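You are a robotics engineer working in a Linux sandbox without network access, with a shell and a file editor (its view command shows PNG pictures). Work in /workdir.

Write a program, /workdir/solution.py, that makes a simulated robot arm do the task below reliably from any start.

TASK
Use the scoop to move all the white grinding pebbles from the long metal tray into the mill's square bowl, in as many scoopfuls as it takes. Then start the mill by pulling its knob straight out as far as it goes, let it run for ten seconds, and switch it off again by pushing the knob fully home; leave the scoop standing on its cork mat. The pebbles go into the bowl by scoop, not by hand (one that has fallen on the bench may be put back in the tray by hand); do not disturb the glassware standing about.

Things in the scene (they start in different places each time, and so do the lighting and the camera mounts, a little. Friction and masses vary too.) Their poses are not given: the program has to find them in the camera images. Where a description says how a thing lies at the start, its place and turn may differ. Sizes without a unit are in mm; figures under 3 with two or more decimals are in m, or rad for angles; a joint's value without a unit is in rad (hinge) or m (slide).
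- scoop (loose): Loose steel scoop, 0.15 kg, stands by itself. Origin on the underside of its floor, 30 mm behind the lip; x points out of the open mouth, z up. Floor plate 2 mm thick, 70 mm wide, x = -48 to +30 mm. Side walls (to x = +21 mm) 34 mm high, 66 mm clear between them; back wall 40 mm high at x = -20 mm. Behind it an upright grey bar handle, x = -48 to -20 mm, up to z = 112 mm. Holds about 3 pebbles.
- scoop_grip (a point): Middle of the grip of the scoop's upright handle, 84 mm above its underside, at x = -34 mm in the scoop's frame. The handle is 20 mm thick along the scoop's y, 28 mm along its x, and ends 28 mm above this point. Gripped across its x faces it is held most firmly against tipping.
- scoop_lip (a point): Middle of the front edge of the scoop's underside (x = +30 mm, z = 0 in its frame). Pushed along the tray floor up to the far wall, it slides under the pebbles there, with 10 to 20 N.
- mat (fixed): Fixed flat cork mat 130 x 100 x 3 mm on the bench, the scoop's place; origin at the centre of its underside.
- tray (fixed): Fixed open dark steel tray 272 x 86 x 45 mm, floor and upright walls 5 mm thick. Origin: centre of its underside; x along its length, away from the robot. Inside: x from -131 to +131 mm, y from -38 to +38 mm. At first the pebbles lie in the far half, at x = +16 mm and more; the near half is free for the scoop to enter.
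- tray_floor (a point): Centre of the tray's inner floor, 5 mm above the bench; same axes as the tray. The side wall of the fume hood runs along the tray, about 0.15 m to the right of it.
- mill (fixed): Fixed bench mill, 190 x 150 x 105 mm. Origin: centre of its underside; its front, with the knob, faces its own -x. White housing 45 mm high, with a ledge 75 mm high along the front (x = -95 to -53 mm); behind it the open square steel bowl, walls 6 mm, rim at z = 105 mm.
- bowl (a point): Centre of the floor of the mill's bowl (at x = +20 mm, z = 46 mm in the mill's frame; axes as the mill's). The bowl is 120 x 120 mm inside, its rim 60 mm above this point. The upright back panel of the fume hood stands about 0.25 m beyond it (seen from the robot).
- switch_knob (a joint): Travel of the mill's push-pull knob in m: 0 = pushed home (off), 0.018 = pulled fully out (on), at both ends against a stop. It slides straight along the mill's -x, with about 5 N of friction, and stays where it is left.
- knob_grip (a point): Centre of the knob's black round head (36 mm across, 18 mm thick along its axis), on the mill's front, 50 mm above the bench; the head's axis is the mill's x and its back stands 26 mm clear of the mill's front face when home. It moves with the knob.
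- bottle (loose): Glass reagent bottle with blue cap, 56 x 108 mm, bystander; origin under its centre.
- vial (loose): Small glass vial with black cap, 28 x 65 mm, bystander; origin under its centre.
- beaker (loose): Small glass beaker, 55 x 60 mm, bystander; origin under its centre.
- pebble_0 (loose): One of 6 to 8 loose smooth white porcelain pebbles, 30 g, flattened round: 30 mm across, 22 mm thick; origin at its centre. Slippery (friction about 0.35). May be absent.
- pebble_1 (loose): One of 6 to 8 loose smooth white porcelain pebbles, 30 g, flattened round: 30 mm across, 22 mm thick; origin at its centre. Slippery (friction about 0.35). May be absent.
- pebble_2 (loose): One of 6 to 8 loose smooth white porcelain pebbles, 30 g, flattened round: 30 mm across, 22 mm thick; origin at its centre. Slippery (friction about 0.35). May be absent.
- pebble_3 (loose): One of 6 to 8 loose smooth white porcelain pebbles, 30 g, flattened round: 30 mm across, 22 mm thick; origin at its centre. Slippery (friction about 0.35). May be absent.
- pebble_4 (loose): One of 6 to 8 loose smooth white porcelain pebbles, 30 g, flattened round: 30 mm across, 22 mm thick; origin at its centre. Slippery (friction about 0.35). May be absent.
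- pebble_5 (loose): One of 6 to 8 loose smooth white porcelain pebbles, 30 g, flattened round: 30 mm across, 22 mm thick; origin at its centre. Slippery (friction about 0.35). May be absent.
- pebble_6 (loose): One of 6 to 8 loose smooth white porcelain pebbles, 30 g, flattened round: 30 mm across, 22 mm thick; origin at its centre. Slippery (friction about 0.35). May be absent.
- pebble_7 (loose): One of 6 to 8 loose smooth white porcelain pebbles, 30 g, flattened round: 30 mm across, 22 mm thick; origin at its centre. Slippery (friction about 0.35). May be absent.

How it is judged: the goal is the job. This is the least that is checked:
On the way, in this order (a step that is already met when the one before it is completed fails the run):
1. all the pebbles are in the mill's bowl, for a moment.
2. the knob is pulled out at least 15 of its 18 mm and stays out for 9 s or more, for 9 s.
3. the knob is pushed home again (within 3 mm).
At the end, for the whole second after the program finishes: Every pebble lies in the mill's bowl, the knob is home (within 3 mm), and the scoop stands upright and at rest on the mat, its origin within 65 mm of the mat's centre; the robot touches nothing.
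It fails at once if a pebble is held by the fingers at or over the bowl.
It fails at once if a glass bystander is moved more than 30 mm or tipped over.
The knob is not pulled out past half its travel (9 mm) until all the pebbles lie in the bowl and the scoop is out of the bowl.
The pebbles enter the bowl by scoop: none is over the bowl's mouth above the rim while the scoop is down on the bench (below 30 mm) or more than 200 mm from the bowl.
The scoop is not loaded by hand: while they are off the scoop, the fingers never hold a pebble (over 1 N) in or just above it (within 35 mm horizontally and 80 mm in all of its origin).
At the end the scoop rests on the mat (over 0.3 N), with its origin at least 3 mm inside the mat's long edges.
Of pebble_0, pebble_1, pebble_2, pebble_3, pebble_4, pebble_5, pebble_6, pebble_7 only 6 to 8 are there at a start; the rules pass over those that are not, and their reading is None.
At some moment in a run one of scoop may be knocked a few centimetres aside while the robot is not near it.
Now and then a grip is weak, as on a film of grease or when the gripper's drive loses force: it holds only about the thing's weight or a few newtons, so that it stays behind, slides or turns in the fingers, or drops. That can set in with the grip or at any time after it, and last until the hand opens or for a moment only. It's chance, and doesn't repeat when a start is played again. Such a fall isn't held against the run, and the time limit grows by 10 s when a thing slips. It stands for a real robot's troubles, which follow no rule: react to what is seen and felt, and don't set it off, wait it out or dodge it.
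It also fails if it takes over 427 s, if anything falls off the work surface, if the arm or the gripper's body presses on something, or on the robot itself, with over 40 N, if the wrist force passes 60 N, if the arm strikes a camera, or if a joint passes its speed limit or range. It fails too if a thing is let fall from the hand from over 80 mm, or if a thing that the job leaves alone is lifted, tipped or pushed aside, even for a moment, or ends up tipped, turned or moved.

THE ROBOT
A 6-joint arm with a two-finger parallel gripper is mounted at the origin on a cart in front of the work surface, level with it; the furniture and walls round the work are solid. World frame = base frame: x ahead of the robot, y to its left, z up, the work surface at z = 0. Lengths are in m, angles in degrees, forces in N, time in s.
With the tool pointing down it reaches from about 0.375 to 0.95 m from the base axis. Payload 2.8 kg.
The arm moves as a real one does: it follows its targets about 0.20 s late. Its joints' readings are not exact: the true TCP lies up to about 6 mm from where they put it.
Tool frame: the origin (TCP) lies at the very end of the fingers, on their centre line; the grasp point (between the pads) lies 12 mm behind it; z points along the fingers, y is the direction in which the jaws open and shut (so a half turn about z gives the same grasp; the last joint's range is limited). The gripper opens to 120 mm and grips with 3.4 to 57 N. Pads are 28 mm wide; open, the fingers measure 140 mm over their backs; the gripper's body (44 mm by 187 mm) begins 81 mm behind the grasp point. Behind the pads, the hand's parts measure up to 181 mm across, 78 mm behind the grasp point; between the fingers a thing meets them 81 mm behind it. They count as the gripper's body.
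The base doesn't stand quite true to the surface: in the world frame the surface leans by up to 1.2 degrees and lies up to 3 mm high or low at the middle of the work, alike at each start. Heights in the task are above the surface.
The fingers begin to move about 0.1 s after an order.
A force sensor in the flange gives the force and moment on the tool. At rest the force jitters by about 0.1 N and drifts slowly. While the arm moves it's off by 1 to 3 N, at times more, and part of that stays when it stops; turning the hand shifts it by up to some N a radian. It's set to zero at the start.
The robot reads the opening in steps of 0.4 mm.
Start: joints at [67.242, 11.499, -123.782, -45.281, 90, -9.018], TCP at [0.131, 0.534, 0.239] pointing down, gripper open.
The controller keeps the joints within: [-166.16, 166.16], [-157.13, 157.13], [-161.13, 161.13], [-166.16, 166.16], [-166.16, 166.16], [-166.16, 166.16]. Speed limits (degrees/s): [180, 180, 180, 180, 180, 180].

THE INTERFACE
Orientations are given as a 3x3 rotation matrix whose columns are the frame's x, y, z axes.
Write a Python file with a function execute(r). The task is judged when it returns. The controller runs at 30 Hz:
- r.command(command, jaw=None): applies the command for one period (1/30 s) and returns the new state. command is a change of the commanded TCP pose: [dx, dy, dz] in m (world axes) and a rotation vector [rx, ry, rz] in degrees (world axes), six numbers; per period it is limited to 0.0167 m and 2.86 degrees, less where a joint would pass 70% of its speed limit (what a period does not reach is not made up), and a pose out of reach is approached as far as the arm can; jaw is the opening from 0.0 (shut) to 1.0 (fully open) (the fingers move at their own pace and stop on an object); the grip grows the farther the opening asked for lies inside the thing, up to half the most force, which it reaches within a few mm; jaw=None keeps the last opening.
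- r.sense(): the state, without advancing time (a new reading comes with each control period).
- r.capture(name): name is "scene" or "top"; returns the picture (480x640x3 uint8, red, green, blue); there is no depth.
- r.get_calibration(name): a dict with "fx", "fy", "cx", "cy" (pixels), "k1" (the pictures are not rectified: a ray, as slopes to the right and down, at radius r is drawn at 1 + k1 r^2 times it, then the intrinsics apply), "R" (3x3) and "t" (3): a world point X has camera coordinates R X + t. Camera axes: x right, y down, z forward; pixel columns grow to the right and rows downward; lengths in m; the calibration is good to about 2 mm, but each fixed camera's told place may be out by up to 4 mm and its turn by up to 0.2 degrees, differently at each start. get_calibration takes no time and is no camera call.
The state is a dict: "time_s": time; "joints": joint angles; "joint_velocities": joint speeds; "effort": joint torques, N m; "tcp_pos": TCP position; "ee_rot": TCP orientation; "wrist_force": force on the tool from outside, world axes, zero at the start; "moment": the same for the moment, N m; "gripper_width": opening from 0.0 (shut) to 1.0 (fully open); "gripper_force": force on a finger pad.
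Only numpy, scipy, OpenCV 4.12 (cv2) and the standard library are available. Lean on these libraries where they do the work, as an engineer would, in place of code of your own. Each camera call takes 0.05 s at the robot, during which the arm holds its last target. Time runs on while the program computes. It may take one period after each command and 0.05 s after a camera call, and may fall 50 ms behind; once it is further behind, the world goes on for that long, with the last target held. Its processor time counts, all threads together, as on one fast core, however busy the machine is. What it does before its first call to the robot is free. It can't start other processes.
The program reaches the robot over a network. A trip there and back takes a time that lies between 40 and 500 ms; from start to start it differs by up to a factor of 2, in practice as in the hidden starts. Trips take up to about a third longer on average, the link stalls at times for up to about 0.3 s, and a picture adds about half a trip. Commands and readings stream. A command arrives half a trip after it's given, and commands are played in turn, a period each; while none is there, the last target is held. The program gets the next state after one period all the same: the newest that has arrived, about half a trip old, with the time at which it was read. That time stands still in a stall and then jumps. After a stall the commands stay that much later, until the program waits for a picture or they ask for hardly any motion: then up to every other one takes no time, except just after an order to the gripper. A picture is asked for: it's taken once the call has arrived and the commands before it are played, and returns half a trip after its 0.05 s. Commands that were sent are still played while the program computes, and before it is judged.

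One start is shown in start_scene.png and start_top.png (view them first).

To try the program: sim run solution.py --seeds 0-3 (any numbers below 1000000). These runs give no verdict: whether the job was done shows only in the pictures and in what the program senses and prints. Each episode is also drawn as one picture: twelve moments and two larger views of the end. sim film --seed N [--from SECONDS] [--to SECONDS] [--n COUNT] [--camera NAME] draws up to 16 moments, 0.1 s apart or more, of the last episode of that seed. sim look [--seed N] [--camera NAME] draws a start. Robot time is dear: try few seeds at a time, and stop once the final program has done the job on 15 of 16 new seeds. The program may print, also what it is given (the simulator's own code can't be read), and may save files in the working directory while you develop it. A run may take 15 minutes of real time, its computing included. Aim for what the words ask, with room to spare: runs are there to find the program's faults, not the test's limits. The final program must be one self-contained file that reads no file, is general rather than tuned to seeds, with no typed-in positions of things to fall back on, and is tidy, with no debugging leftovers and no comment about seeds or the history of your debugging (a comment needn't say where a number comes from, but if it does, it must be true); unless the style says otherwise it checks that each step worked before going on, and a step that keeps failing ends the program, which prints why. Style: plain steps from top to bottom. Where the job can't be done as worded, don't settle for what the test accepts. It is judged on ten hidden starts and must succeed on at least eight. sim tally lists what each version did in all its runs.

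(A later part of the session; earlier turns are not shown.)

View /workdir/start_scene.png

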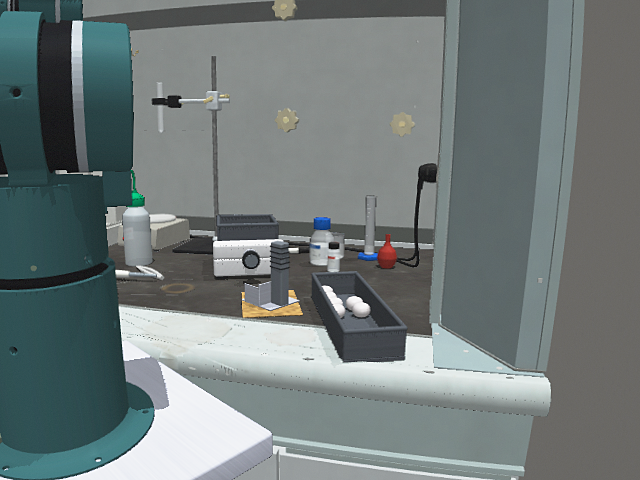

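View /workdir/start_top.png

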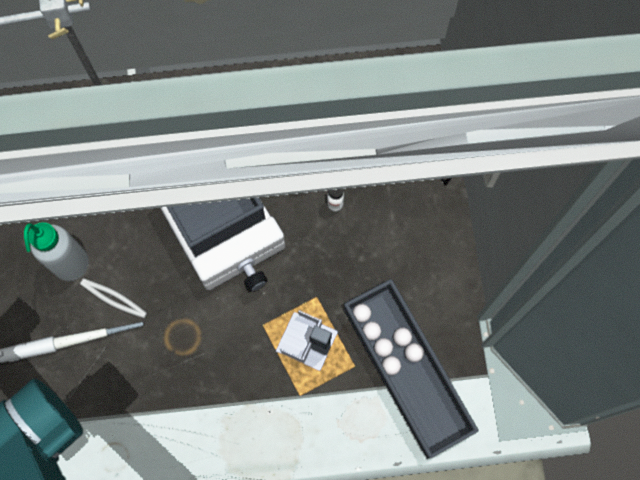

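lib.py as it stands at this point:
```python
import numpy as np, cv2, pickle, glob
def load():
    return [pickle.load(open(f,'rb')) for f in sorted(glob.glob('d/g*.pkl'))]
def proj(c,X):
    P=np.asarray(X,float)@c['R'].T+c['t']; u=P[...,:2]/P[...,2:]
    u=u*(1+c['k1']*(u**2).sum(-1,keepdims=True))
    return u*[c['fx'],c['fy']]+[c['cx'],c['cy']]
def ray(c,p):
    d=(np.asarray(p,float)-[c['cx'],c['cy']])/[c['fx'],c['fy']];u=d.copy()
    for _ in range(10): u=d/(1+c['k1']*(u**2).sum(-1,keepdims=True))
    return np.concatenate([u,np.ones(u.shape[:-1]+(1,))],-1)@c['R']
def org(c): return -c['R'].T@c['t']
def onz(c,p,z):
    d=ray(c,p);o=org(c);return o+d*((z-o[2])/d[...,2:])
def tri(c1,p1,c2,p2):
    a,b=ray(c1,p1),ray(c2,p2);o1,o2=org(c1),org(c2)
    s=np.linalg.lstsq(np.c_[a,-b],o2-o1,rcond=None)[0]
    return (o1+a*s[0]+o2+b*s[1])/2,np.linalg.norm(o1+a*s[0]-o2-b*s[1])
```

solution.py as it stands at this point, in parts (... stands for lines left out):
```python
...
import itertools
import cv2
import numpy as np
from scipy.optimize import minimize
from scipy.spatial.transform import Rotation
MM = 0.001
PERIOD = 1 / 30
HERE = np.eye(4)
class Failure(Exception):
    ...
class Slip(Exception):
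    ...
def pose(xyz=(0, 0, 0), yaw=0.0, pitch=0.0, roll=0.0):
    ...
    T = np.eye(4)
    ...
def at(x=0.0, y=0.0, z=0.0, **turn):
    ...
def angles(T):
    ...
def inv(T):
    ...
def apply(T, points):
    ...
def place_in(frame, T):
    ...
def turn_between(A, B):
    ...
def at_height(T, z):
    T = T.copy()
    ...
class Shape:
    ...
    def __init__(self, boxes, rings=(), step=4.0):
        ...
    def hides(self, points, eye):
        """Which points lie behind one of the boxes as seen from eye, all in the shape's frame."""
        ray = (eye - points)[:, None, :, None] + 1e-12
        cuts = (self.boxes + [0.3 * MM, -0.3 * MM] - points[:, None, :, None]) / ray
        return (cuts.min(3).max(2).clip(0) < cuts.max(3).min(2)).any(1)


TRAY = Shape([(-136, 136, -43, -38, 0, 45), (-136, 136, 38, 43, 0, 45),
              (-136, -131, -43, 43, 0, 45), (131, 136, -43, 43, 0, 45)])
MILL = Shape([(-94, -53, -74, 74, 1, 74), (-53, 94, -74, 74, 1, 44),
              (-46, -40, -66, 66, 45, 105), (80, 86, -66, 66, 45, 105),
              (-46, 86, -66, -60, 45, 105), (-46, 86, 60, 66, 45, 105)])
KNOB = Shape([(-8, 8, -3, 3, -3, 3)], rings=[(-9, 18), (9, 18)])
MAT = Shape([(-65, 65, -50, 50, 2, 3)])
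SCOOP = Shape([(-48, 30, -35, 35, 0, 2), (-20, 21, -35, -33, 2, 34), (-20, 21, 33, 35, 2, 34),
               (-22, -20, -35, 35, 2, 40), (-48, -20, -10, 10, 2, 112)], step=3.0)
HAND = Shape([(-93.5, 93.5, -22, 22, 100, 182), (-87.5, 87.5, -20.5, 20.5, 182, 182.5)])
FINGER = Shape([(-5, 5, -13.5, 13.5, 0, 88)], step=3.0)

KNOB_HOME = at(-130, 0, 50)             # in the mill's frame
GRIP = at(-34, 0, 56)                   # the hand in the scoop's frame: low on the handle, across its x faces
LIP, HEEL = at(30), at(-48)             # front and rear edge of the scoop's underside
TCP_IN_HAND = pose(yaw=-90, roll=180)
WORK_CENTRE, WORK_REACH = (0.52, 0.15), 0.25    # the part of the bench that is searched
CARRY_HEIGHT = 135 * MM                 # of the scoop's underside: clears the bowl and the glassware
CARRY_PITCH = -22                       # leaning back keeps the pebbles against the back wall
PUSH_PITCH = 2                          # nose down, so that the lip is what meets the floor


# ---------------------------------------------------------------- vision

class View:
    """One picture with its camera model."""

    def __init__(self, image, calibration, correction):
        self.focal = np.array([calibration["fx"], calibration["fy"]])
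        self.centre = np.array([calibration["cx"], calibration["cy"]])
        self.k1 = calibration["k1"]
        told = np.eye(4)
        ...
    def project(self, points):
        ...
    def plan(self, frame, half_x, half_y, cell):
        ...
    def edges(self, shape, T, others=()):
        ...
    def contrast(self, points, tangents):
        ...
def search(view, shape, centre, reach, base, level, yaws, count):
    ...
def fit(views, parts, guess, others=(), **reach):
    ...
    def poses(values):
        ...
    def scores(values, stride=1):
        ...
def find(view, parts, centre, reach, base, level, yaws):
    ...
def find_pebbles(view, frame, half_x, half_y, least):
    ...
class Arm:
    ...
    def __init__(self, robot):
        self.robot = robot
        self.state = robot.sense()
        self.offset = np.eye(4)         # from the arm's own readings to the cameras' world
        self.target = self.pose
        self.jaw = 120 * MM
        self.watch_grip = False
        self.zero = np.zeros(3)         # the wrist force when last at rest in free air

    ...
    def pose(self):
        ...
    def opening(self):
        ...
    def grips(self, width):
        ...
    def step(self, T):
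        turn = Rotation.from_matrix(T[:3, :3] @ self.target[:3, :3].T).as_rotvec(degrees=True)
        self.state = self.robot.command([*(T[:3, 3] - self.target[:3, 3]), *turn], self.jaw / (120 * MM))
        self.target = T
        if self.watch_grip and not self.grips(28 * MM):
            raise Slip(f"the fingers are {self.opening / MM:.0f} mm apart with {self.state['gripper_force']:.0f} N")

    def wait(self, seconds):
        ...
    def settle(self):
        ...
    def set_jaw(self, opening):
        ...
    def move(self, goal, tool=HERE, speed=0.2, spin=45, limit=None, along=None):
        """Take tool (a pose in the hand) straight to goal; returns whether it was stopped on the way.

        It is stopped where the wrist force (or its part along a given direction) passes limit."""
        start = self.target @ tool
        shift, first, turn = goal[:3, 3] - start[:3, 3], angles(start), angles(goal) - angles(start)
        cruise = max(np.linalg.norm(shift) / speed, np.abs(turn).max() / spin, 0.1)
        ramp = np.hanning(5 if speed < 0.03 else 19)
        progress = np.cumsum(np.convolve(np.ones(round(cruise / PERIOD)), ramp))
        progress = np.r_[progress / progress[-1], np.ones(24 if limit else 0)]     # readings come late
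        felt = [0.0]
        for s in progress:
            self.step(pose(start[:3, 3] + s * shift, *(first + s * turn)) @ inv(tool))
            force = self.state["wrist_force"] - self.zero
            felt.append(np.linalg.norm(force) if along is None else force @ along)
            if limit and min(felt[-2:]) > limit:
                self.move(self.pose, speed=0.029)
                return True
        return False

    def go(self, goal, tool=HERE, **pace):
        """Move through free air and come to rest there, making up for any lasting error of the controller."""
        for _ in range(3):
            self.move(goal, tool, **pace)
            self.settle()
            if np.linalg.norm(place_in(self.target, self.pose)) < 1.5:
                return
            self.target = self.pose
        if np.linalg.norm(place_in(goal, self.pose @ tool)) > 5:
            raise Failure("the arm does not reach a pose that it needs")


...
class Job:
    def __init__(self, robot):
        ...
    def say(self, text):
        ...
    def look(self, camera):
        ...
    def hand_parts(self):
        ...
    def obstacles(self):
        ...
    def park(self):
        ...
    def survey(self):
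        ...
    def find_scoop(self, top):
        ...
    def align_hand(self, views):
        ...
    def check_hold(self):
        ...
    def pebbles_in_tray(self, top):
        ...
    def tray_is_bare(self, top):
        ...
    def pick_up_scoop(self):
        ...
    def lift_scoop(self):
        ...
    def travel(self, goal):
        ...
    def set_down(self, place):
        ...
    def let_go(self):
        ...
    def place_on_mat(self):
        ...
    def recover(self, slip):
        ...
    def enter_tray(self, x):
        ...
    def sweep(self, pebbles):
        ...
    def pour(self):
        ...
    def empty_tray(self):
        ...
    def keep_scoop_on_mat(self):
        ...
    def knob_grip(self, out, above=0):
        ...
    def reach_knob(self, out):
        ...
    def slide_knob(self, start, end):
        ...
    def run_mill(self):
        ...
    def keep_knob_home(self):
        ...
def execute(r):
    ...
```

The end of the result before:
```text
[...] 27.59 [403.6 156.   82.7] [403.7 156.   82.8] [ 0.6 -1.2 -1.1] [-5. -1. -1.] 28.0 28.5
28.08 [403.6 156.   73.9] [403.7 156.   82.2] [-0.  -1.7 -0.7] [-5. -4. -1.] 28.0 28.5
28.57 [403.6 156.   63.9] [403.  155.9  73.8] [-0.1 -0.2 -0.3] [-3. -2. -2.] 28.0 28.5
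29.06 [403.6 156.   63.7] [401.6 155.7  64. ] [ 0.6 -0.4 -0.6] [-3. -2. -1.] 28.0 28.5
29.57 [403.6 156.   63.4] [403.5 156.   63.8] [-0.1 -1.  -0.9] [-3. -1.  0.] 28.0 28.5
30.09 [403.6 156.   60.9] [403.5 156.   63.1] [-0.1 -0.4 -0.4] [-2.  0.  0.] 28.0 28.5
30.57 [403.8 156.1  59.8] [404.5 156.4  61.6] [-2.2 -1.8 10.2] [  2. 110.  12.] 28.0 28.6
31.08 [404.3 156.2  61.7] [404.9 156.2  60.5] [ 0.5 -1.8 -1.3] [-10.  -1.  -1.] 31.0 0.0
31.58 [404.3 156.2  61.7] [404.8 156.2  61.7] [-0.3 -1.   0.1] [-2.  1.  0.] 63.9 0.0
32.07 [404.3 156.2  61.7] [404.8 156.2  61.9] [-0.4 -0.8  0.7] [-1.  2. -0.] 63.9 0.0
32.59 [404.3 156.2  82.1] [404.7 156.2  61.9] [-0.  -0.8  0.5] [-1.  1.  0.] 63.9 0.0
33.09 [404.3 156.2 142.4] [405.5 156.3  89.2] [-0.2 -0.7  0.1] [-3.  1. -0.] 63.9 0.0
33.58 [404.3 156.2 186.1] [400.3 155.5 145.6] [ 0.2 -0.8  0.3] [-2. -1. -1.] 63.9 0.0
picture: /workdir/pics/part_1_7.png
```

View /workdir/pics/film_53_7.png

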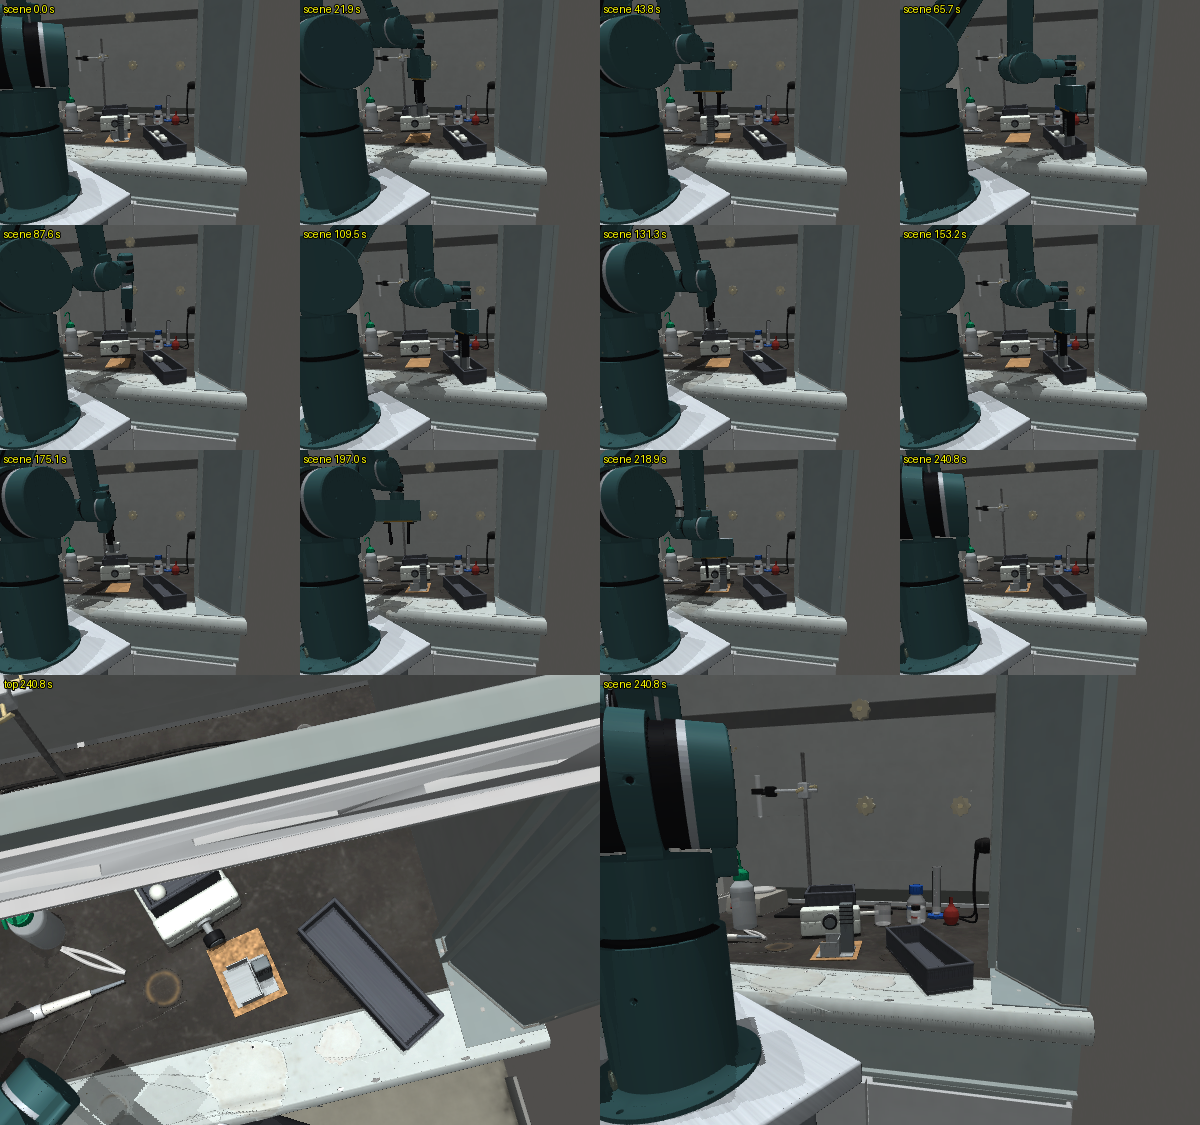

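```bash
cd /workdir; python3 - <<'E'
import pickle,glob,numpy as np
for f in glob.glob('d/r*.pkl'):
    if 'res' in f: continue
    S,P=pickle.load(open(f,'rb'))
    print(f,[(round(s['time_s'],2),round(s['gripper_force'],1),round(s['gripper_width']*120,1)) for i,(c,j,s) in enumerate(S) if i>50 and S[i-45][1]==0 and j==0 and s['gripper_force']<24][:12])
E
sed -n '/^class Job/,$p' solution.py
```

```text
d/rdae595.pkl [(20.62, 21.4, 28.0), (20.66, 10.8, 28.0)]
d/rd8c0d7.pkl []
d/rf95920.pkl []
d/rc122ec.pkl []
d/r3ae1e7.pkl []
d/r7726929.pkl []
d/r70f401.pkl []
class Job:
    def __init__(self, robot):
        self.robot = robot
        self.arm = Arm(robot)
        self.parked = self.arm.pose
        self.corrections = {"top": HERE, "scene": HERE}
        self.tray = self.mill = self.mat = self.scoop = self.knob = None
        self.held = None                # the scoop's pose in the hand
        self.loaded = False             # whether there may be pebbles on the scoop
        self.far_end_swept = False      # whether a sweep has followed the last pebble seen in the tray

    def say(self, text):
        print(f"{self.arm.state['time_s']:5.1f} s  {text}")

    def look(self, camera):
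        return View(self.robot.capture(camera), self.robot.get_calibration(camera), self.corrections[camera])

    def hand_parts(self):
        x = self.arm.opening / MM / 2 + 5
        return [(HAND, HERE), (FINGER, at(x)), (FINGER, at(-x))]

    def obstacles(self):
        """What may stand between a camera and the scoop."""
        return [(TRAY, self.tray), (MILL, self.mill), *((shape, self.arm.pose @ T) for shape, T in self.hand_parts())]

    def park(self):
        """Take the empty hand up and out of the cameras' way."""
        self.arm.move(at_height(self.arm.target, max(self.arm.target[2, 3], 0.19)), speed=0.12)
        self.arm.go(self.parked, speed=0.3, spin=70)

    # ------------------------------------------------------------ finding things

    def survey(self):
        """Find the fixed things from above and align the scene camera on them."""
        top, scene = self.look("top"), self.look("scene")
        wanted = {"tray": ([(TRAY, HERE)], 45 * MM, np.arange(-10, 110, 2), 0.25),
                  "mill": ([(MILL, HERE), (KNOB, KNOB_HOME)], 80 * MM, np.arange(-10, 110, 3), 0.15),
                  "mat": ([(MAT, HERE)], 3 * MM, np.arange(-40, 140, 3), 0.45)}
        found = []
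        for name, (parts, level, yaws, least) in wanted.items():
            T, score = find(top, parts, WORK_CENTRE, WORK_REACH, 0, level, yaws)
            if score < least:
                raise Failure(f"the {name} cannot be found")
            found.append(T)
        self.tray, self.mill, self.mat = found
        self.knob, _ = fit([top], [(KNOB, HERE)], self.mill @ KNOB_HOME, x=2)
        self.scoop = self.mat
        self.find_scoop(top)
        things = [(TRAY, self.tray), (MILL, self.mill), (MAT, self.mat), (SCOOP, self.scoop)]
        seen, _ = fit([scene], [(shape, inv(self.tray) @ T) for shape, T in things], self.tray, y=12, z=8)
        self.corrections["scene"] = seen @ inv(self.tray)
        self.first_view = top

    def find_scoop(self, top):
        """Find the scoop standing near the place where it was last."""
        T, score = find(top, [(SCOOP, HERE)], self.scoop[:2, 3], 0.11, 3 * MM, 3 * MM, np.arange(0, 360, 5))
        self.say(f"scoop at {np.round(T[:2, 3], 3)}, turned {angles(T)[0]:.0f} degrees (match {score:.2f})")
        if score < 0.25:
            raise Failure("the scoop cannot be found standing")
        self.scoop = T

    def align_hand(self, views):
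        """Measure how far the hand is from where the joints put it."""
        seen, score = fit(views, self.hand_parts(), self.arm.pose, x=12, y=12, z=10)
        if score < 0.2:
            raise Failure("the hand cannot be seen where it should be")
        shift = pose(seen[:3, 3] - self.arm.pose[:3, 3])
        self.arm.offset, self.arm.target = shift @ self.arm.offset, shift @ self.arm.target
        self.say(f"hand offset {np.round(self.arm.offset[:3, 3] / MM, 1)} mm (match {score:.2f})")

    def check_hold(self):
        """See the scoop in the fingers, where it can slide and roll; returns its pose in the hand."""
        views, parts, hand = [self.look("scene")], [(SCOOP, inv(GRIP))], self.arm.pose
        expected = hand @ self.held @ GRIP
        near, near_score = fit(views, parts, expected, self.obstacles(), y=2, z=2)
        far, far_score = fit(views, parts, expected @ at(z=-16), self.obstacles(), y=8, z=30, roll=12)
        seen, score = (far, far_score) if far_score > 1.3 * near_score else (near, near_score)
        drawn = [views[0].project(apply(T @ inv(GRIP), SCOOP.points)) for T in (hand, seen)]
        pixels = np.linalg.norm(drawn[1] - drawn[0], axis=1).max()
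        self.say(f"hold {place_in(hand, near).round(1)} {place_in(hand, far).round(1)} roll {angles(inv(hand) @ far)[2]:.1f} px {pixels:.1f} match {near_score:.2f} {far_score:.2f}")
        if score < 0.15:
            raise Slip("the scoop is not seen in the fingers")
        held = inv(hand) @ seen @ inv(GRIP)
        if pixels > 5:
            self.held = held
            raise Slip("the scoop has shifted in the fingers")
        return held

    def pebbles_in_tray(self, top):
        """The pebbles' places along the tray in mm."""
        centres = find_pebbles(top, self.tray @ at(z=16), 124 * MM, 31 * MM, 0.5)
        return apply(inv(self.tray), centres)[:, 0] / MM

    def tray_is_bare(self, top):
        """Whether the whole floor shows dark: no pebble on it and no part of the hood in the way."""
        grey = top.plan(self.tray @ at(z=16), 130 * MM, 32 * MM, 2 * MM)[0].min(2)
        return np.count_nonzero(grey > min(12, 1.35 * np.median(grey))) < 10

    # ------------------------------------------------------------ handling the scoop

    def pick_up_scoop(self):
        arm = self.arm
        for _ in range(4):
            arm.jaw = 120 * MM
            arm.go(self.scoop @ at(z=80) @ GRIP, speed=0.25, spin=70)
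            views = [self.look("top"), self.look("scene")]
            self.align_hand(views)
            seen, score = fit(views, [(SCOOP, HERE)], self.scoop, self.obstacles(), x=20, y=20, yaw=0)
            self.say(f"check {np.round(place_in(self.scoop, seen), 1)} {turn_between(self.scoop, seen):.1f} {score:.2f}")
            if score > 0.1 and np.linalg.norm(place_in(self.scoop, seen)) < 6 and turn_between(self.scoop, seen) < 6:
                arm.jaw = 64 * MM
                arm.go(self.scoop @ at(z=64) @ GRIP)
                if not (arm.move(self.scoop @ at(z=50) @ GRIP, speed=0.012, limit=8)
                        or arm.move(self.scoop @ GRIP, speed=0.05, limit=12)):
                    arm.set_jaw(0)
                    if arm.grips(28 * MM):
                        self.held, arm.watch_grip = inv(GRIP), True
                        return
                    self.say("the grip on the scoop is no good")
                    arm.set_jaw(64 * MM)
            self.park()
            self.find_scoop(self.look("top"))
        raise Failure("the scoop cannot be gripped")

    def lift_scoop(self):
        """Raise the scoop to carrying height, leaning it back first if it is loaded."""
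        arm, tool = self.arm, self.held @ HEEL
        heel = arm.target @ tool
        if self.loaded:
            yaw = angles(heel)[0]
            heel = pose(heel[:3, 3], yaw) @ at(-10, 0, 3, pitch=CARRY_PITCH)
            arm.move(heel, tool, spin=12)
        arm.go(at_height(heel, heel[2, 3] + 35 * MM), tool, speed=0.05)
        self.check_hold()
        arm.move(at_height(heel, CARRY_HEIGHT), tool, speed=0.12)

    def travel(self, goal):
        """Take the scoop at carrying height to above goal."""
        arm, tool = self.arm, self.held @ HEEL
        heel = arm.target @ tool
        if heel[2, 3] < CARRY_HEIGHT - 5 * MM:
            arm.move(at_height(heel, CARRY_HEIGHT), tool, speed=0.12)
        arm.move(at_height(goal @ HEEL, CARRY_HEIGHT), tool, speed=0.15 if self.loaded else 0.25)

    def set_down(self, place):
        """Lower the scoop on to place, let go, park, and see where it stands."""
        arm = self.arm
        arm.watch_grip = False
        if (arm.target @ self.held)[2, 3] > 50 * MM:
            arm.move(at_height(place, 30 * MM), self.held, speed=0.1)
        arm.settle()
        if not arm.move(at_height(place, 11 * MM), self.held, speed=0.02, spin=15, limit=8):
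            arm.move(at_height(place, -3 * MM), self.held, speed=0.005, limit=4)
        self.let_go()

    def let_go(self):
        self.arm.watch_grip = False
        self.scoop, self.held = self.arm.pose @ self.held, None
        self.arm.set_jaw(64 * MM)
        self.park()
        self.find_scoop(self.look("top"))

    def place_on_mat(self):
        """Crosswise on the mat, and far enough from the knob to leave the fingers room there."""
        knob = place_in(self.mat, self.knob)
        away = -np.sign(knob[0]) * np.clip(100 - np.hypot(*knob[:2]), 0, 20)
        return self.mat @ at(away, 9, 3, yaw=90)

    def recover(self, slip):
        """Get a slipping scoop standing and out of the hand, so that it can be gripped afresh."""
        self.say(f"slip: {slip}")
        self.arm.watch_grip = False
        self.arm.settle()
        scoop = self.arm.pose @ self.held
        if self.arm.opening < 15 * MM:
            self.let_go()
        elif scoop[2, 3] < 55 * MM:
            self.set_down(pose(scoop[:3, 3], angles(scoop)[0]))
        else:
            self.travel(self.place_on_mat() @ at(pitch=CARRY_PITCH / 2))
            self.set_down(self.place_on_mat())

    # ------------------------------------------------------------ scooping

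    def enter_tray(self, x):
        """Lower the scoop between the tray's walls until its lip, at x mm, meets the floor.

        Returns the lip's y and z in the tray."""
        arm, y = self.arm, 0.0
        self.travel(self.tray @ at(x, pitch=PUSH_PITCH) @ inv(LIP))
        for _ in range(4):
            arm.go(self.tray @ at(x, y, 56, pitch=PUSH_PITCH), self.held @ LIP, speed=0.12)
            self.held = self.check_hold()
            lip = self.held @ LIP
            arm.go(self.tray @ at(x, y, 51, pitch=PUSH_PITCH), lip)
            moment = np.array(arm.state["moment"])
            if not arm.move(self.tray @ at(x, y, 39, pitch=PUSH_PITCH), lip, speed=0.007, limit=5):
                break
            twist = (arm.state["moment"] - moment) @ self.tray[:3, 0]
            y -= 2.5 * np.sign(twist)
            self.say(f"the scoop met the tray's rim {twist}")
        else:
            raise Failure("the scoop does not go into the tray")
        if arm.move(self.tray @ at(x, y, 10, pitch=PUSH_PITCH), lip, speed=0.025, limit=10):
            raise Slip("the scoop is stopped above the tray's floor")
        if not arm.move(self.tray @ at(x, y, -3, pitch=PUSH_PITCH), lip, speed=0.004, limit=4):
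            raise Slip("the scoop gives way against the tray's floor")
        z = place_in(self.tray, arm.target @ lip)[2] + 0.5
        self.say(f"floor {z:.1f}")
        arm.move(self.tray @ at(x, y, z + 4, pitch=PUSH_PITCH), lip, speed=0.029)       # takes the load off the lip
        arm.move(self.tray @ at(x + 6, y, z, pitch=PUSH_PITCH), lip, speed=0.012)
        arm.wait(0.3)
        return y, z

    def sweep(self, pebbles):
        """Push the scoop under the pebbles, leaving room at the far wall for those that it cannot hold.

        Returns whether the lip came near enough to that wall to be under the last of them."""
        start = min([*pebbles, 85]) - 22
        if start < -50:
            raise Failure("a pebble lies too near the tray's near wall to get the scoop behind it")
        rows_left = np.ceil(max(len(pebbles) - 4, 0) / 2)
        end = 132 - 30 * rows_left if rows_left or len(pebbles) < 3 else 126
        y, z = self.enter_tray(start)
        self.loaded = True
        arm, lip = self.arm, self.held @ LIP
        a = arm.move(self.tray @ at(max(end - 25, start + 6), y, z, pitch=PUSH_PITCH), lip, speed=0.012, limit=12)
        b = arm.move(self.tray @ at(end, y, z, pitch=PUSH_PITCH), lip, speed=0.006, limit=18)
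        reached = place_in(self.tray, arm.pose @ lip)[0]
        self.say(f"pushed to {reached:.0f} of {end} {a} {b}")
        arm.move(self.tray @ at(reached - 3, y, z, pitch=PUSH_PITCH), lip)
        return reached > 118

    def pour(self):
        """Carry the load over the bowl and tip it in from just inside the rim."""
        arm, lip = self.arm, self.held @ LIP
        bowl = self.mill @ at(20, yaw=-12)      # the turn keeps the wrist from the retort stand behind the mill
        above = bowl @ at(-55, pitch=CARRY_PITCH) @ inv(HEEL)
        self.travel(above)
        arm.settle()
        self.check_hold()
        arm.move(bowl @ at(20, 0, 118), lip, spin=25)
        arm.move(bowl @ at(0, 0, 96, pitch=35), lip, spin=22)
        for x in (-6, 0, -6):
            arm.move(bowl @ at(x, 0, 98, pitch=35), lip)
        arm.wait(0.5)
        arm.move(bowl @ at(10, 0, 136, pitch=PUSH_PITCH), lip, spin=35)
        self.loaded = False

    def empty_tray(self):
        """Scoop and pour until no pebble is left in the tray, then stand the scoop on its mat."""
        slips = 0
        for _ in range(12):
            try:
                if not self.loaded:
                    top = self.look("top")
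                    pebbles = self.pebbles_in_tray(top)
                    self.say(f"{len(pebbles)} pebbles seen in the tray")
                    done = len(pebbles) == 0 and (self.far_end_swept or self.tray_is_bare(top))
                if self.held is None:
                    self.pick_up_scoop()
                    self.lift_scoop()
                if not self.loaded:
                    if done:
                        self.travel(self.place_on_mat())
                        self.set_down(self.place_on_mat())
                        return
                    self.far_end_swept = self.sweep(pebbles) and len(pebbles) == 0
                    self.lift_scoop()
                self.pour()
            except Slip as slip:
                slips += 1
                if slips > 4:
                    raise Failure("the scoop keeps slipping")
                self.recover(slip)
        raise Failure("the tray does not get empty")

    def keep_scoop_on_mat(self):
        """With the arm parked, see that the scoop stands in its place, and put it back if it does not."""
        for _ in range(4):
            self.find_scoop(self.look("top"))
            if np.linalg.norm(place_in(self.place_on_mat(), self.scoop)) < 12:
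                return
            try:
                self.pick_up_scoop()
                self.lift_scoop()
                self.travel(self.place_on_mat())
                self.set_down(self.place_on_mat())
            except Slip as slip:
                self.recover(slip)
        raise Failure("the scoop does not stay on its mat")

    # ------------------------------------------------------------ the knob

    def knob_grip(self, out, above=0):
        """The hand's pose for gripping the knob from above when that is out mm from home."""
        return self.mill @ KNOB_HOME @ at(-out, 0, above - 12, yaw=90)

    def reach_knob(self, out):
        self.arm.jaw = 120 * MM
        self.arm.go(self.knob_grip(out, 110), speed=0.25, spin=70)
        self.align_hand([self.look("top"), self.look("scene")])
        self.arm.jaw = 58 * MM
        self.arm.go(self.knob_grip(out, 110))
        self.arm.go(self.knob_grip(out, 40), speed=0.1)
        if self.arm.move(self.knob_grip(out), speed=0.02, limit=8):
            raise Failure("something is in the fingers' way at the knob")

    def slide_knob(self, start, end):
        """Slide the knob from start to its stop at end (mm out), which is known by the force there."""
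        arm, sign, speed = self.arm, np.sign(end - start), 0.006
        for _ in range(4):
            arm.set_jaw(0)
            stopped = arm.grips(36 * MM) and arm.move(self.knob_grip(start + abs(end - start) * sign + 5 * sign), speed=speed,
                                                      limit=10, along=sign * self.mill[:3, 0])
            self.say(f"knob {place_in(self.mill @ KNOB_HOME, arm.pose)} {stopped} {arm.opening}")
            arm.set_jaw(58 * MM)
            if stopped:
                return
            self.say("the fingers slipped on the knob")
            start, end, speed = 9, 9 + 18 * sign, 0.0035        # the knob may now be anywhere in its travel
            arm.go(self.knob_grip(start))
        raise Failure("the knob does not reach its stop")

    def run_mill(self):
        self.reach_knob(0)
        self.slide_knob(0, 18)
        started = self.arm.state["time_s"] - 1.4
        self.say("the mill is on")
        self.arm.go(self.knob_grip(18))
        while self.arm.state["time_s"] < started + 8:       # gripping and pushing take the rest
            self.arm.wait(0.1)
        self.slide_knob(18, 0)
        self.park()

    def keep_knob_home(self):
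        for _ in range(3):
            seen, _ = fit([self.look("top")], [(KNOB, HERE)], self.knob @ at(-8), x=10)
            out = -place_in(self.knob, seen)[0]
            if out < 2.5:
                self.say(f"the mill is off {out:.1f}")
                return
            self.reach_knob(out)
            self.slide_knob(out, 0)
            self.park()
        raise Failure("the knob does not go home")


def execute(r):
    job = Job(r)
    try:
        job.survey()
        job.empty_tray()
        job.keep_scoop_on_mat()
        job.run_mill()
        job.keep_knob_home()
        job.keep_scoop_on_mat()
        job.say("done")
    except Failure as failure:
        job.say(f"stopped: {failure}")
```

```bash
cd /workdir; python3 - <<'E'
s=open('solution.py').read()
def rep(a,b):
    global s
    assert s.count(a)==1,a
    s=s.replace(a,b)
def between(a,b,new):
    global s
    i=s.index(a);j=s.index(b,i);s=s[:i]+new+s[j:]
rep('''        return (cuts.min(3).max(2).clip(0) < cuts.max(3).min(2)).any(1)
''','''        return (cuts.min(3).max(2).clip(0) < cuts.max(3).min(2)).any(1)

    def gap(self, T, points):
        """The least distance between the boxes, placed at T, and the points."""
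        points = apply(inv(T), points)[:, None]
        return np.linalg.norm(points - points.clip(self.boxes[..., 0], self.boxes[..., 1]), axis=2).min()
''')
between("KNOB_HOME =","LIP, HEEL",'''MILL_ROOM = Shape([(-95, 95, -75, 75, 0, 75), (-139, -95, -18, 18, 0, 75)])     # with the knob and the space below it

KNOB_HOME = at(-130, 0, 50)             # in the mill's frame
LOW_GRIP = at(-34, 0, 56)               # the hand in the scoop's frame, across the handle's x faces: firm for scooping
HIGH_GRIP = at(-34, 0, 78)              # the same with the fingertips above the mill's knob and ledge
''')
rep('''        self.watch_grip = False
        self.zero''','''        self.watch_grip = False         # whether to raise Slip when the fingers lose the scoop's handle
        self.last_held = 0.0            # when they last had it
        self.zero''')
between("        if self.watch_grip and","            raise Slip(f",'''        if not self.watch_grip or self.grips(28 * MM):
            self.last_held = self.state["time_s"]
        elif self.state["time_s"] > self.last_held + 0.15:
''')
rep("self.move(self.pose, speed=0.029)","self.move(self.pose, speed=0.025)")
between("        for _ in range(3):\n            self.move(goal, tool, **pace)","        if np.linalg.norm(place_in(goal",'''        for _ in range(3):
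            start, zero = self.target, self.zero
            self.move(goal, tool, **pace)
            self.settle()
            if np.linalg.norm(place_in(self.target, self.pose)) < 1.5:
                return
            if np.linalg.norm(self.zero - zero) > 18:
                self.watch_grip = False
                self.move(start, speed=0.05)
                raise Failure("something is in the arm's way")
            self.target = self.pose
''')
s=s[:s.index("class Job:")]+'''class Job:
    def __init__(self, robot):
        self.robot = robot
        self.arm = Arm(robot)
        self.parked = self.arm.pose
        self.corrections = {"top": HERE, "scene": HERE}
        self.first_view = None          # from above, before anything is touched
        self.tray = self.mill = self.mat = self.scoop = None
        self.held = None                # the scoop's pose in the hand
        self.loaded = False             # whether there may be pebbles on the scoop

    def say(self, text):
        print(f"{self.arm.state['time_s']:5.1f} s  {text}")

    def park(self):
        """Take the empty hand up and out of the cameras' way."""
        self.arm.move(at_height(self.arm.target, max(self.arm.target[2, 3], 0.19)), speed=0.12)
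        self.arm.go(self.parked, speed=0.3, spin=70)

    # ------------------------------------------------------------ seeing

    def look(self, camera):
        return View(self.robot.capture(camera), self.robot.get_calibration(camera), self.corrections[camera])

    def obstacles(self):
        """What may stand between a camera and the scoop."""
        hand = [(shape, self.arm.pose @ T) for shape, T in hand_parts(self.arm.opening)]
        return [(TRAY, self.tray), (MILL, self.mill), *hand]

    def survey(self):
        """Find the things from above and align the scene camera on them."""
        top, scene = self.look("top"), self.look("scene")

        def locate(name, parts, level, yaws, least):
            T, score = find(top, parts, WORK_CENTRE, WORK_REACH, 0, level, yaws)
            if score < least:
                raise Failure(f"the {name} cannot be found")
            return T

        self.tray = locate("tray", [(TRAY, HERE)], 45 * MM, np.arange(-10, 110, 2), 0.25)
        self.mill = locate("mill", [(MILL, HERE), (KNOB, KNOB_HOME)], 80 * MM, np.arange(-10, 110, 3), 0.15)
        self.mat = locate("mat", [(MAT, HERE)], 3 * MM, np.arange(-40, 140, 3), 0.45)
        self.find_scoop(top, self.mat)
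        things = [(TRAY, self.tray), (MILL, self.mill), (MAT, self.mat), (SCOOP, self.scoop)]
        seen, _ = fit([scene], [(shape, inv(self.tray) @ T) for shape, T in things], self.tray, y=12, z=8)
        self.corrections["scene"] = seen @ inv(self.tray)
        self.first_view = top

    def find_scoop(self, top, near):
        """Find the scoop standing near a given pose, or else farther off."""
        for reach in (0.09, 0.2):
            T, score = find(top, [(SCOOP, HERE)], near[:2, 3], reach, 3 * MM, 3 * MM, np.arange(0, 360, 5))
            if score > 0.27:
                self.scoop = T
                return
        raise Failure("the scoop cannot be found standing")

    def hover(self, goal):
        """Bring the open hand to goal and measure there how far it is from where the joints put it.

        Returns whether the scoop still stands where it was last seen."""
        arm = self.arm
        arm.jaw = 120 * MM
        arm.go(goal, speed=0.25, spin=70)
        views = [self.look("top"), self.look("scene")]
        seen, score = fit(views, hand_parts(arm.opening), arm.pose, x=12, y=12, z=10)
        if score < 0.2:
            raise Failure("the hand cannot be seen where it should be")
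        shift = pose(seen[:3, 3] - arm.pose[:3, 3])
        arm.offset, arm.target = shift @ arm.offset, shift @ arm.target
        seen, score = fit(views, [(SCOOP, HERE)], self.scoop, self.obstacles(), x=20, y=20, yaw=0)
        return score > 0.1 and np.linalg.norm(place_in(self.scoop, seen)) < 6 and turn_between(self.scoop, seen) < 7

    def check_hold(self):
        """See that the scoop has not slid or rolled in the low grip; returns its pose in the hand."""
        view, parts, hand = self.look("scene"), [(SCOOP, inv(LOW_GRIP))], self.arm.pose
        expected = hand @ self.held @ LOW_GRIP
        near = fit([view], parts, expected, self.obstacles(), y=2, z=2)
        far = fit([view], parts, expected @ at(z=-16), self.obstacles(), y=8, z=30, roll=12)
        seen, score = far if far[1] > 1.4 * near[1] else near
        if score < 0.15:
            raise Slip("the scoop is not seen in the fingers")
        held = inv(hand) @ seen @ inv(LOW_GRIP)
        should, does = (view.project(apply(hand @ T, SCOOP.points)) for T in (inv(LOW_GRIP), held))
        if np.linalg.norm(does - should, axis=1).max() > 5:     # pixels
            self.held = held
            raise Slip("the scoop has shifted in the fingers")
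        return held

    def pebbles_in_tray(self, top):
        """The pebbles' places along the tray in mm."""
        centres = find_pebbles(top, self.tray @ at(z=16), 124 * MM, 31 * MM, 0.5)
        return apply(inv(self.tray), centres)[:, 0] / MM

    def tray_is_bare(self, top):
        """Whether the whole floor shows dark: no pebble on it and no part of the hood in the way."""
        grey = top.plan(self.tray @ at(z=16), 130 * MM, 32 * MM, 2 * MM)[0].min(2)
        return np.count_nonzero(grey > min(12, 1.35 * np.median(grey))) < 10

    def discs_on_bench(self, top, least):
        """Pale discs outside the tray and the mill: fallen pebbles, but also the vial's shoulder."""
        centres = find_pebbles(top, pose((*WORK_CENTRE, 11 * MM)), WORK_REACH, WORK_REACH + 0.08, least)
        return [p for p in centres if MILL_ROOM.gap(self.mill, [p]) > 8 * MM
                and (np.abs(apply(inv(self.tray), p)[:2]) > (140 * MM, 47 * MM)).any()]

    def fallen_pebbles(self, top):
        old = self.discs_on_bench(self.first_view, 0.55)
        return [p for p in self.discs_on_bench(top, 0.7)
                if SCOOP.gap(self.scoop, [p]) > 12 * MM and all(np.linalg.norm(p - q) > 8 * MM for q in old)]

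    def knob_out(self, top):
        """How many mm the knob has moved out since the first picture."""
        knob = self.mill @ KNOB_HOME @ at(z=8)
        head = self.first_view.plan(knob @ at(6), 16 * MM, 16 * MM, MM / 2)[0]
        strip = top.plan(knob @ at(-3), 28 * MM, 16 * MM, MM / 2)[0]
        return 21 - np.argmax(cv2.matchTemplate(strip, head, cv2.TM_CCOEFF_NORMED)) / 2

    # ------------------------------------------------------------ handling the scoop

    def grip_scoop(self, grip):
        """Try to grip the standing scoop; if that fails, park and find it again."""
        arm = self.arm
        if self.hover(self.scoop @ at(-34, 0, 136)):
            arm.jaw = 64 * MM
            arm.go(self.scoop @ at(-34, 0, 120))
            if not (arm.move(self.scoop @ at(-34, 0, 106), speed=0.012, limit=8)
                    or arm.move(self.scoop @ grip, speed=0.04, limit=12)):
                arm.set_jaw(0)
                if arm.grips(28 * MM):
                    self.held, arm.watch_grip = inv(grip), True
                    return True
                arm.set_jaw(64 * MM)
        self.say("the scoop has moved or is not gripped well")
        self.park()
        self.find_scoop(self.look("top"), self.scoop)
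        return False

    def take_scoop(self):
        """Get the scoop into the low grip and lift it, first moving it from the mill if it stands too near."""
        for _ in range(4):
            fingers = [apply(self.scoop @ LOW_GRIP @ T, FINGER.points) for _, T in hand_parts(64 * MM)[1:]]
            if MILL_ROOM.gap(self.mill, np.vstack([apply(self.scoop, SCOOP.points), *fingers])) < 6 * MM:
                self.slide_scoop_to_place()
            elif self.grip_scoop(LOW_GRIP):
                self.lift_scoop()
                return
        raise Failure("the scoop cannot be gripped")

    def lift_scoop(self):
        """Raise the scoop to carrying height, leaning it back first if it is loaded."""
        arm, tool = self.arm, self.held @ HEEL
        heel = arm.target @ tool
        if self.loaded:
            heel = pose(heel[:3, 3], angles(heel)[0]) @ at(-10, 0, 3, pitch=CARRY_PITCH)
            arm.move(heel, tool, spin=12)
        arm.go(at_height(heel, heel[2, 3] + 35 * MM), tool, speed=0.05)
        self.check_hold()
        arm.move(at_height(heel, CARRY_HEIGHT), tool, speed=0.12)

    def travel(self, goal):
        """Take the scoop at carrying height to above goal."""
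        arm, tool = self.arm, self.held @ HEEL
        heel = arm.target @ tool
        if heel[2, 3] < CARRY_HEIGHT - 5 * MM:
            arm.move(at_height(heel, CARRY_HEIGHT), tool, speed=0.12)
        arm.move(at_height(goal @ HEEL, CARRY_HEIGHT), tool, speed=0.15 if self.loaded else 0.25)

    def set_down(self, place):
        """Lower the scoop on to place until it is felt to stand, and let go."""
        arm = self.arm
        arm.watch_grip = False
        if (arm.target @ self.held @ HEEL)[2, 3] > 55 * MM:
            arm.move(at_height(place, 30 * MM), self.held, speed=0.1)
        arm.settle()
        if not arm.move(at_height(place, 10 * MM), self.held, speed=0.02, spin=15, limit=8):
            arm.move(at_height(place, -4 * MM), self.held, speed=0.005, limit=4)
        self.let_go()

    def let_go(self):
        """Open the hand, park, and see where the scoop stands."""
        last, self.held = self.arm.pose @ self.held, None
        self.arm.set_jaw(64 * MM)
        self.park()
        self.find_scoop(self.look("top"), last)

    def place_on_mat(self):
        """Crosswise on the mat, and far enough from the knob to leave the fingers room there."""
        knob = place_in(self.mat, self.mill @ KNOB_HOME)
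        away = -np.sign(knob[0]) * np.clip(100 - np.hypot(*knob[:2]), 0, 20)
        return self.mat @ at(away, 9, 3, yaw=90)

    def slide_scoop_to_place(self):
        """Bring a scoop that was knocked aside back just above the bench: it may be partly under the knob."""
        self.say("moving the scoop to its place on the mat")
        if not self.grip_scoop(HIGH_GRIP):
            return
        arm, place = self.arm, at_height(self.place_on_mat(), 10 * MM)
        arm.watch_grip = False          # it cannot fall far, and where it ends up is looked at
        arm.go(at_height(self.scoop, 10 * MM), self.held, speed=0.02)
        if arm.move(pose(place[:3, 3], angles(self.scoop)[0]), self.held, speed=0.015, limit=8):
            self.set_down(arm.target @ self.held)
        else:
            arm.move(place, self.held, spin=30)
            self.set_down(place)

    def keep_scoop_on_mat(self):
        """With the arm parked, see that the scoop stands in its place, and put it back if it does not."""
        self.find_scoop(self.look("top"), self.scoop)
        for _ in range(5):
            if np.linalg.norm(place_in(self.place_on_mat(), self.scoop)) < 10:
                return
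            self.slide_scoop_to_place()
        raise Failure("the scoop does not stay on its mat")

    def recover(self, slip):
        """Get a slipping scoop standing and out of the hand, so that it can be gripped afresh."""
        self.say(f"slip: {slip}")
        self.arm.watch_grip = False
        self.arm.settle()
        scoop = self.arm.pose @ self.held
        if self.arm.opening < 15 * MM:
            self.let_go()
        elif (scoop @ HEEL)[2, 3] < 52 * MM:
            self.set_down(pose(scoop[:3, 3], angles(scoop)[0]))
        else:
            self.travel(self.place_on_mat() @ at(pitch=CARRY_PITCH / 2))
            self.set_down(self.place_on_mat())

    # ------------------------------------------------------------ moving the pebbles

    def lip_at(self, x, y, z):
        """The lip's pose for pushing, at a place in the tray in mm."""
        return self.tray @ at(x, y, z, pitch=PUSH_PITCH)

    def enter_tray(self, x):
        """Lower the scoop between the tray's walls until its lip, at x, meets the floor; returns its y and z."""
        arm = self.arm
        self.travel(self.lip_at(x, 0, 0) @ inv(LIP))
        for y in (0, 2.5, -2.5, 5, -5):
            arm.go(self.lip_at(x, y, 58), self.held @ LIP, speed=0.12)
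            self.held = self.check_hold()
            lip = self.held @ LIP
            arm.go(self.lip_at(x, y, 51), lip)
            if not arm.move(self.lip_at(x, y, 39), lip, speed=0.007, limit=5):
                break
            self.say("the scoop met the tray's rim")
        else:
            raise Failure("the scoop does not go into the tray")
        if arm.move(self.lip_at(x, y, 11), lip, speed=0.025, limit=10):
            raise Slip("the scoop is stopped above the tray's floor")
        if not arm.move(self.lip_at(x, y, -3), lip, speed=0.004, limit=4):
            raise Slip("the scoop gives way against the tray's floor")
        z = place_in(self.tray, arm.target @ lip)[2] + 0.5
        arm.move(self.lip_at(x, y, z + 4), lip, speed=0.025)    # takes the load off the lip
        arm.move(self.lip_at(x + 6, y, z), lip, speed=0.012)
        arm.wait(0.3)
        return y, z

    def sweep(self, pebbles):
        """Push the scoop under the pebbles, leaving room at the far wall for those that it cannot hold.

        Returns whether the lip came near enough to that wall to be under the last of them."""
        start = min([*pebbles, 85]) - 22
        if start < -50:
            raise Failure("a pebble lies too near the tray's near wall to get the scoop behind it")
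        rows_left = np.ceil(max(len(pebbles) - 4, 0) / 2)
        end = 132 - 30 * rows_left
        if len(pebbles) in (3, 4):      # two rows are a little longer than the scoop is deep
            end -= 6
        y, z = self.enter_tray(start)
        self.loaded = True
        arm, lip = self.arm, self.held @ LIP
        arm.move(self.lip_at(max(end - 25, start + 6), y, z), lip, speed=0.012, limit=12)
        arm.move(self.lip_at(end, y, z), lip, speed=0.006, limit=18)
        reached = place_in(self.tray, arm.pose @ lip)[0]
        arm.move(self.lip_at(reached - 3, y, z), lip)
        return reached > 118

    def pour(self):
        """Carry the load over the bowl and tip it in from just inside the rim."""
        arm, lip = self.arm, self.held @ LIP
        bowl = self.mill @ at(20, yaw=-12)      # the turn keeps the wrist from the retort stand behind the mill
        self.travel(bowl @ at(-55, pitch=CARRY_PITCH) @ inv(HEEL))
        arm.settle()
        self.check_hold()
        arm.move(bowl @ at(20, 0, 118), lip, spin=25)
        arm.move(bowl @ at(0, 0, 96, pitch=35), lip, spin=22)
        for x in (-6, 0, -6):
            arm.move(bowl @ at(x, 0, 98, pitch=35), lip)
        arm.wait(0.5)
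        arm.move(bowl @ at(10, 0, 136, pitch=PUSH_PITCH), lip, spin=35)
        self.loaded = False

    def empty_tray(self):
        """Scoop and pour until the tray is empty, then stand the scoop on its mat.

        Where the hood's sash hides the tray's far end, one more sweep follows the last pebble seen."""
        swept_blind = False
        for _ in range(10):
            try:
                if self.loaded:         # set down after a slip, with its load
                    self.take_scoop()
                    self.pour()
                top = self.look("top")
                pebbles = self.pebbles_in_tray(top)
                self.say(f"{len(pebbles)} pebbles seen in the tray")
                if self.held is None:
                    self.take_scoop()
                if len(pebbles) == 0 and (swept_blind or self.tray_is_bare(top)):
                    self.travel(self.place_on_mat())
                    self.set_down(self.place_on_mat())
                    return
                swept_blind = self.sweep(pebbles) and len(pebbles) == 0
                self.lift_scoop()
                self.pour()
            except Slip as slip:
                self.recover(slip)
        raise Failure("the tray does not get empty")

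    def pebble_grip(self, pebble):
        """The hand's pose for gripping a pebble on the bench, turned to keep clearest of what stands round it."""
        plan, places = self.first_view.plan(pose((*WORK_CENTRE, 0.1)), 0.35, 0.35, 5 * MM)
        glass = [*places[plan[..., 2] > plan[..., 0] + 3], *self.discs_on_bench(self.first_view, 0.65)]
        posts = [(x + dx, y + dy, z) for x, y, _ in glass for z in (0.02, 0.06, 0.11)
                 for dx, dy in itertools.product((-0.014, 0.014), repeat=2)]
        things = [(TRAY, self.tray), (MILL, self.mill), (KNOB, self.mill @ KNOB_HOME), (SCOOP, self.scoop)]
        around = np.vstack([np.reshape(posts, (-1, 3)), *(apply(T, shape.points) for shape, T in things)])

        def room(hand):
            return min(shape.gap(hand @ at(z=z) @ T, around) for shape, T in hand_parts(46 * MM) for z in (-10, 20))

        hand = max((pose((*pebble[:2], 4 * MM), yaw) for yaw in range(20, 200, 10)), key=room)
        if room(hand) < 3 * MM or np.hypot(*pebble[:2]) < 0.37:
            raise Failure("a fallen pebble lies where the fingers cannot get at it")
        return hand

    def return_to_tray(self, pebble, x):
        """Try to put a fallen pebble back into the tray at x mm, by hand."""
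        arm, hand = self.arm, self.pebble_grip(pebble)
        self.hover(at_height(hand, 0.15))
        arm.jaw = 46 * MM
        arm.go(at_height(hand, 0.15))
        arm.go(at_height(hand, 35 * MM), speed=0.07)
        if not arm.move(hand, speed=0.012, limit=6):
            arm.set_jaw(0)
            if arm.grips(29 * MM):
                arm.move(at_height(hand, 0.14), speed=0.12)
                arm.move(self.tray @ at(x, 0, 140))
                arm.go(self.tray @ at(x, 0, 32), speed=0.1)
                arm.move(self.tray @ at(x, 0, 11), speed=0.012, limit=6)
            arm.set_jaw(40 * MM)
        self.park()

    def fill_mill(self):
        """Empty the tray into the bowl, until no pebble is seen in the tray, on the scoop or on the bench."""
        for _ in range(3):
            self.empty_tray()
            top = self.look("top")
            for x in (95, 55, 15):
                fallen = self.fallen_pebbles(top)
                if fallen:
                    self.say(f"{len(fallen)} pebbles seen on the bench")
                    self.return_to_tray(fallen[0], x)
                    top = self.look("top")
            self.find_scoop(top, self.scoop)
            self.loaded = len(find_pebbles(top, self.scoop @ at(12, 0, 13), 20 * MM, 22 * MM, 0.65)) > 0
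            if not (self.loaded or len(self.pebbles_in_tray(top)) or self.fallen_pebbles(top)):
                self.say("no pebble is left")
                return
        raise Failure("pebbles keep being left outside the bowl")

    # ------------------------------------------------------------ the knob

    def knob_grip(self, out, above=0):
        """The hand's pose for gripping the knob from above when that is out mm from home."""
        return self.mill @ KNOB_HOME @ at(-out, 0, above - 12, yaw=90)

    def reach_knob(self, out):
        """Put the open fingers either side of the knob, once the scoop is seen to be out of their way."""
        arm = self.arm
        for _ in range(3):
            self.keep_scoop_on_mat()
            if self.hover(self.knob_grip(out, 110)):
                break
            self.park()
        else:
            raise Failure("the scoop does not stay on its mat")
        arm.jaw = 58 * MM
        arm.go(self.knob_grip(out, 110))
        arm.go(self.knob_grip(out, 40), speed=0.1)
        if arm.move(self.knob_grip(out), speed=0.02, limit=8):
            raise Failure("something is in the fingers' way at the knob")

    def slide_knob(self, sign, free):
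        """Pull (sign 1) or push (-1) the knob to its stop, known to be at least free mm away, and let go.

        The stop is told by a force well above the knob's friction, which a slipping grip cannot give."""
        arm, guard = self.arm, {"limit": 10, "along": sign * self.mill[:3, 0]}
        for _ in range(4):
            arm.set_jaw(0)
            start = arm.target
            stopped = arm.grips(36 * MM) and (
                arm.move(start @ at(y=sign * free), speed=0.008, **guard)
                or arm.move(start @ at(y=sign * 28), speed=0.003, **guard))
            arm.set_jaw(58 * MM)
            if stopped:
                return
            self.say("the fingers slipped on the knob")
            arm.go(self.knob_grip(9))   # the pads cover the knob anywhere in its travel
            free = 0
        raise Failure("the knob does not reach its stop")

    def start_mill(self):
        self.reach_knob(0)
        self.slide_knob(1, 17)
        self.say("the mill is on")

    def let_mill_run(self):
        """Wait out the ten seconds, of which letting go of the knob and gripping it again take about 3.3."""
        until = self.arm.state["time_s"] + 10 - 3.3
        self.arm.go(self.knob_grip(18))
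        while self.arm.state["time_s"] < until:
            self.arm.wait(0.1)

    def stop_mill(self):
        self.slide_knob(-1, 17)
        for _ in range(3):
            self.park()
            out = self.knob_out(self.look("top"))
            if out < 2.5:
                self.say("the mill is off")
                return
            self.reach_knob(out / 2)
            self.slide_knob(-1, 0)
        raise Failure("the knob does not go home")


def execute(r):
    job = Job(r)
    try:
        job.survey()
        job.fill_mill()
        job.start_mill()
        job.let_mill_run()
        job.stop_mill()
        job.keep_scoop_on_mat()
        job.say("done")
    except Failure as failure:
        job.say(f"stopped: {failure}")
'''
rep('''

# ---------------------------------------------------------------- vision
''','''

def hand_parts(opening):
    x = opening / MM / 2 + 5
    return [(HAND, HERE), (FINGER, at(x)), (FINGER, at(-x))]


# ---------------------------------------------------------------- vision
''')
open('solution.py','w').write(s)
E
cat > t8.py <<'E'
import pickle,glob
from solution import *
np.set_printoptions(precision=2,suppress=True)
for f in sorted(glob.glob('d/r*.pkl')):
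    if 'res' in f: continue
    S,P=pickle.load(open(f,'rb'))
    class R:
        def sense(s): return P[0][3]
        def capture(s,n): return [p for p in P if p[0]==n][0][1]
        def get_calibration(s,n): return [p for p in P if p[0]==n][0][2]
    j=Job(R());j.survey()
    o=[]
    for p in P[2:]:
        if p[0]=='top' and p[3]['tcp_pos'][1]>.5:
            v=View(p[1],p[2],HERE);j.find_scoop(v,j.mat)
            o.append((float(j.knob_out(v)),len(j.fallen_pebbles(v)),len(find_pebbles(v,j.scoop@at(12,0,13),.02,.022,.55))))
    print(f,o)
import lib
res=pickle.load(open('d/res.pkl','rb'))
g=[]
for d,(tray,mill,mat,sc) in zip(lib.load(),res):
    j.tray,j.mill,j.mat=tray,mill,mat;row=[]
    for T in (sc,j.place_on_mat()):
        fingers=[apply(T@LOW_GRIP@t,FINGER.points) for _,t in hand_parts(.064)[1:]]
        row.append(MILL_ROOM.gap(mill,np.vstack([apply(T,SCOOP.points),*fingers])))
    row.append(min(s.gap(j.knob_grip(27)@t,apply(T,SCOOP.points)) for s,t in hand_parts(.058)))
    row.append(len(find_pebbles(View(d['top'],d['ctop'],HERE),sc@at(12,0,13),.02,.022,.6))/1000)
    g.append(row)
print(np.sort(np.array(g)*1000,0)[[0,1,2,-1]])
E
python3 t8.py
```

```text
d/r3ae1e7.pkl [(0.0, 0, 0), (0.0, 0, 0), (0.0, 0, 0)]
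d/r70f401.pkl [(0.0, 0, 0), (21.0, 0, 0), (21.0, 0, 0)]
d/r7726929.pkl [(0.0, 0, 0), (0.0, 0, 0), (0.0, 0, 0), (0.0, 0, 0), (0.0, 0, 0), (0.0, 0, 0), (0.0, 0, 0)]
d/rc122ec.pkl [(0.0, 0, 0), (0.0, 0, 0), (0.0, 0, 0), (0.0, 0, 0), (0.0, 0, 0), (0.0, 0, 0), (0.0, 0, 0), (0.0, 0, 0)]
d/rd8c0d7.pkl [(0.0, 0, 0), (0.0, 0, 0), (0.0, 0, 0), (0.0, 0, 0), (0.0, 0, 0), (0.0, 0, 0)]
d/rdae595.pkl [(0.0, 0, 0), (0.0, 0, 0), (0.0, 0, 0), (0.0, 0, 0), (0.0, 0, 0), (0.0, 0, 0), (0.0, 0, 0)]
d/rf95920.pkl [(0.0, 0, 0), (0.0, 0, 0), (0.0, 0, 0), (0.0, 0, 0), (0.0, 0, 0), (0.0, 0, 0), (0.0, 0, 0)]
[[13.27 17.15  0.    0.  ]
 [13.55 20.61  1.81  0.  ]
 [20.74 23.07  6.04  0.  ]
 [91.87 79.05 51.94  1.  ]]
```

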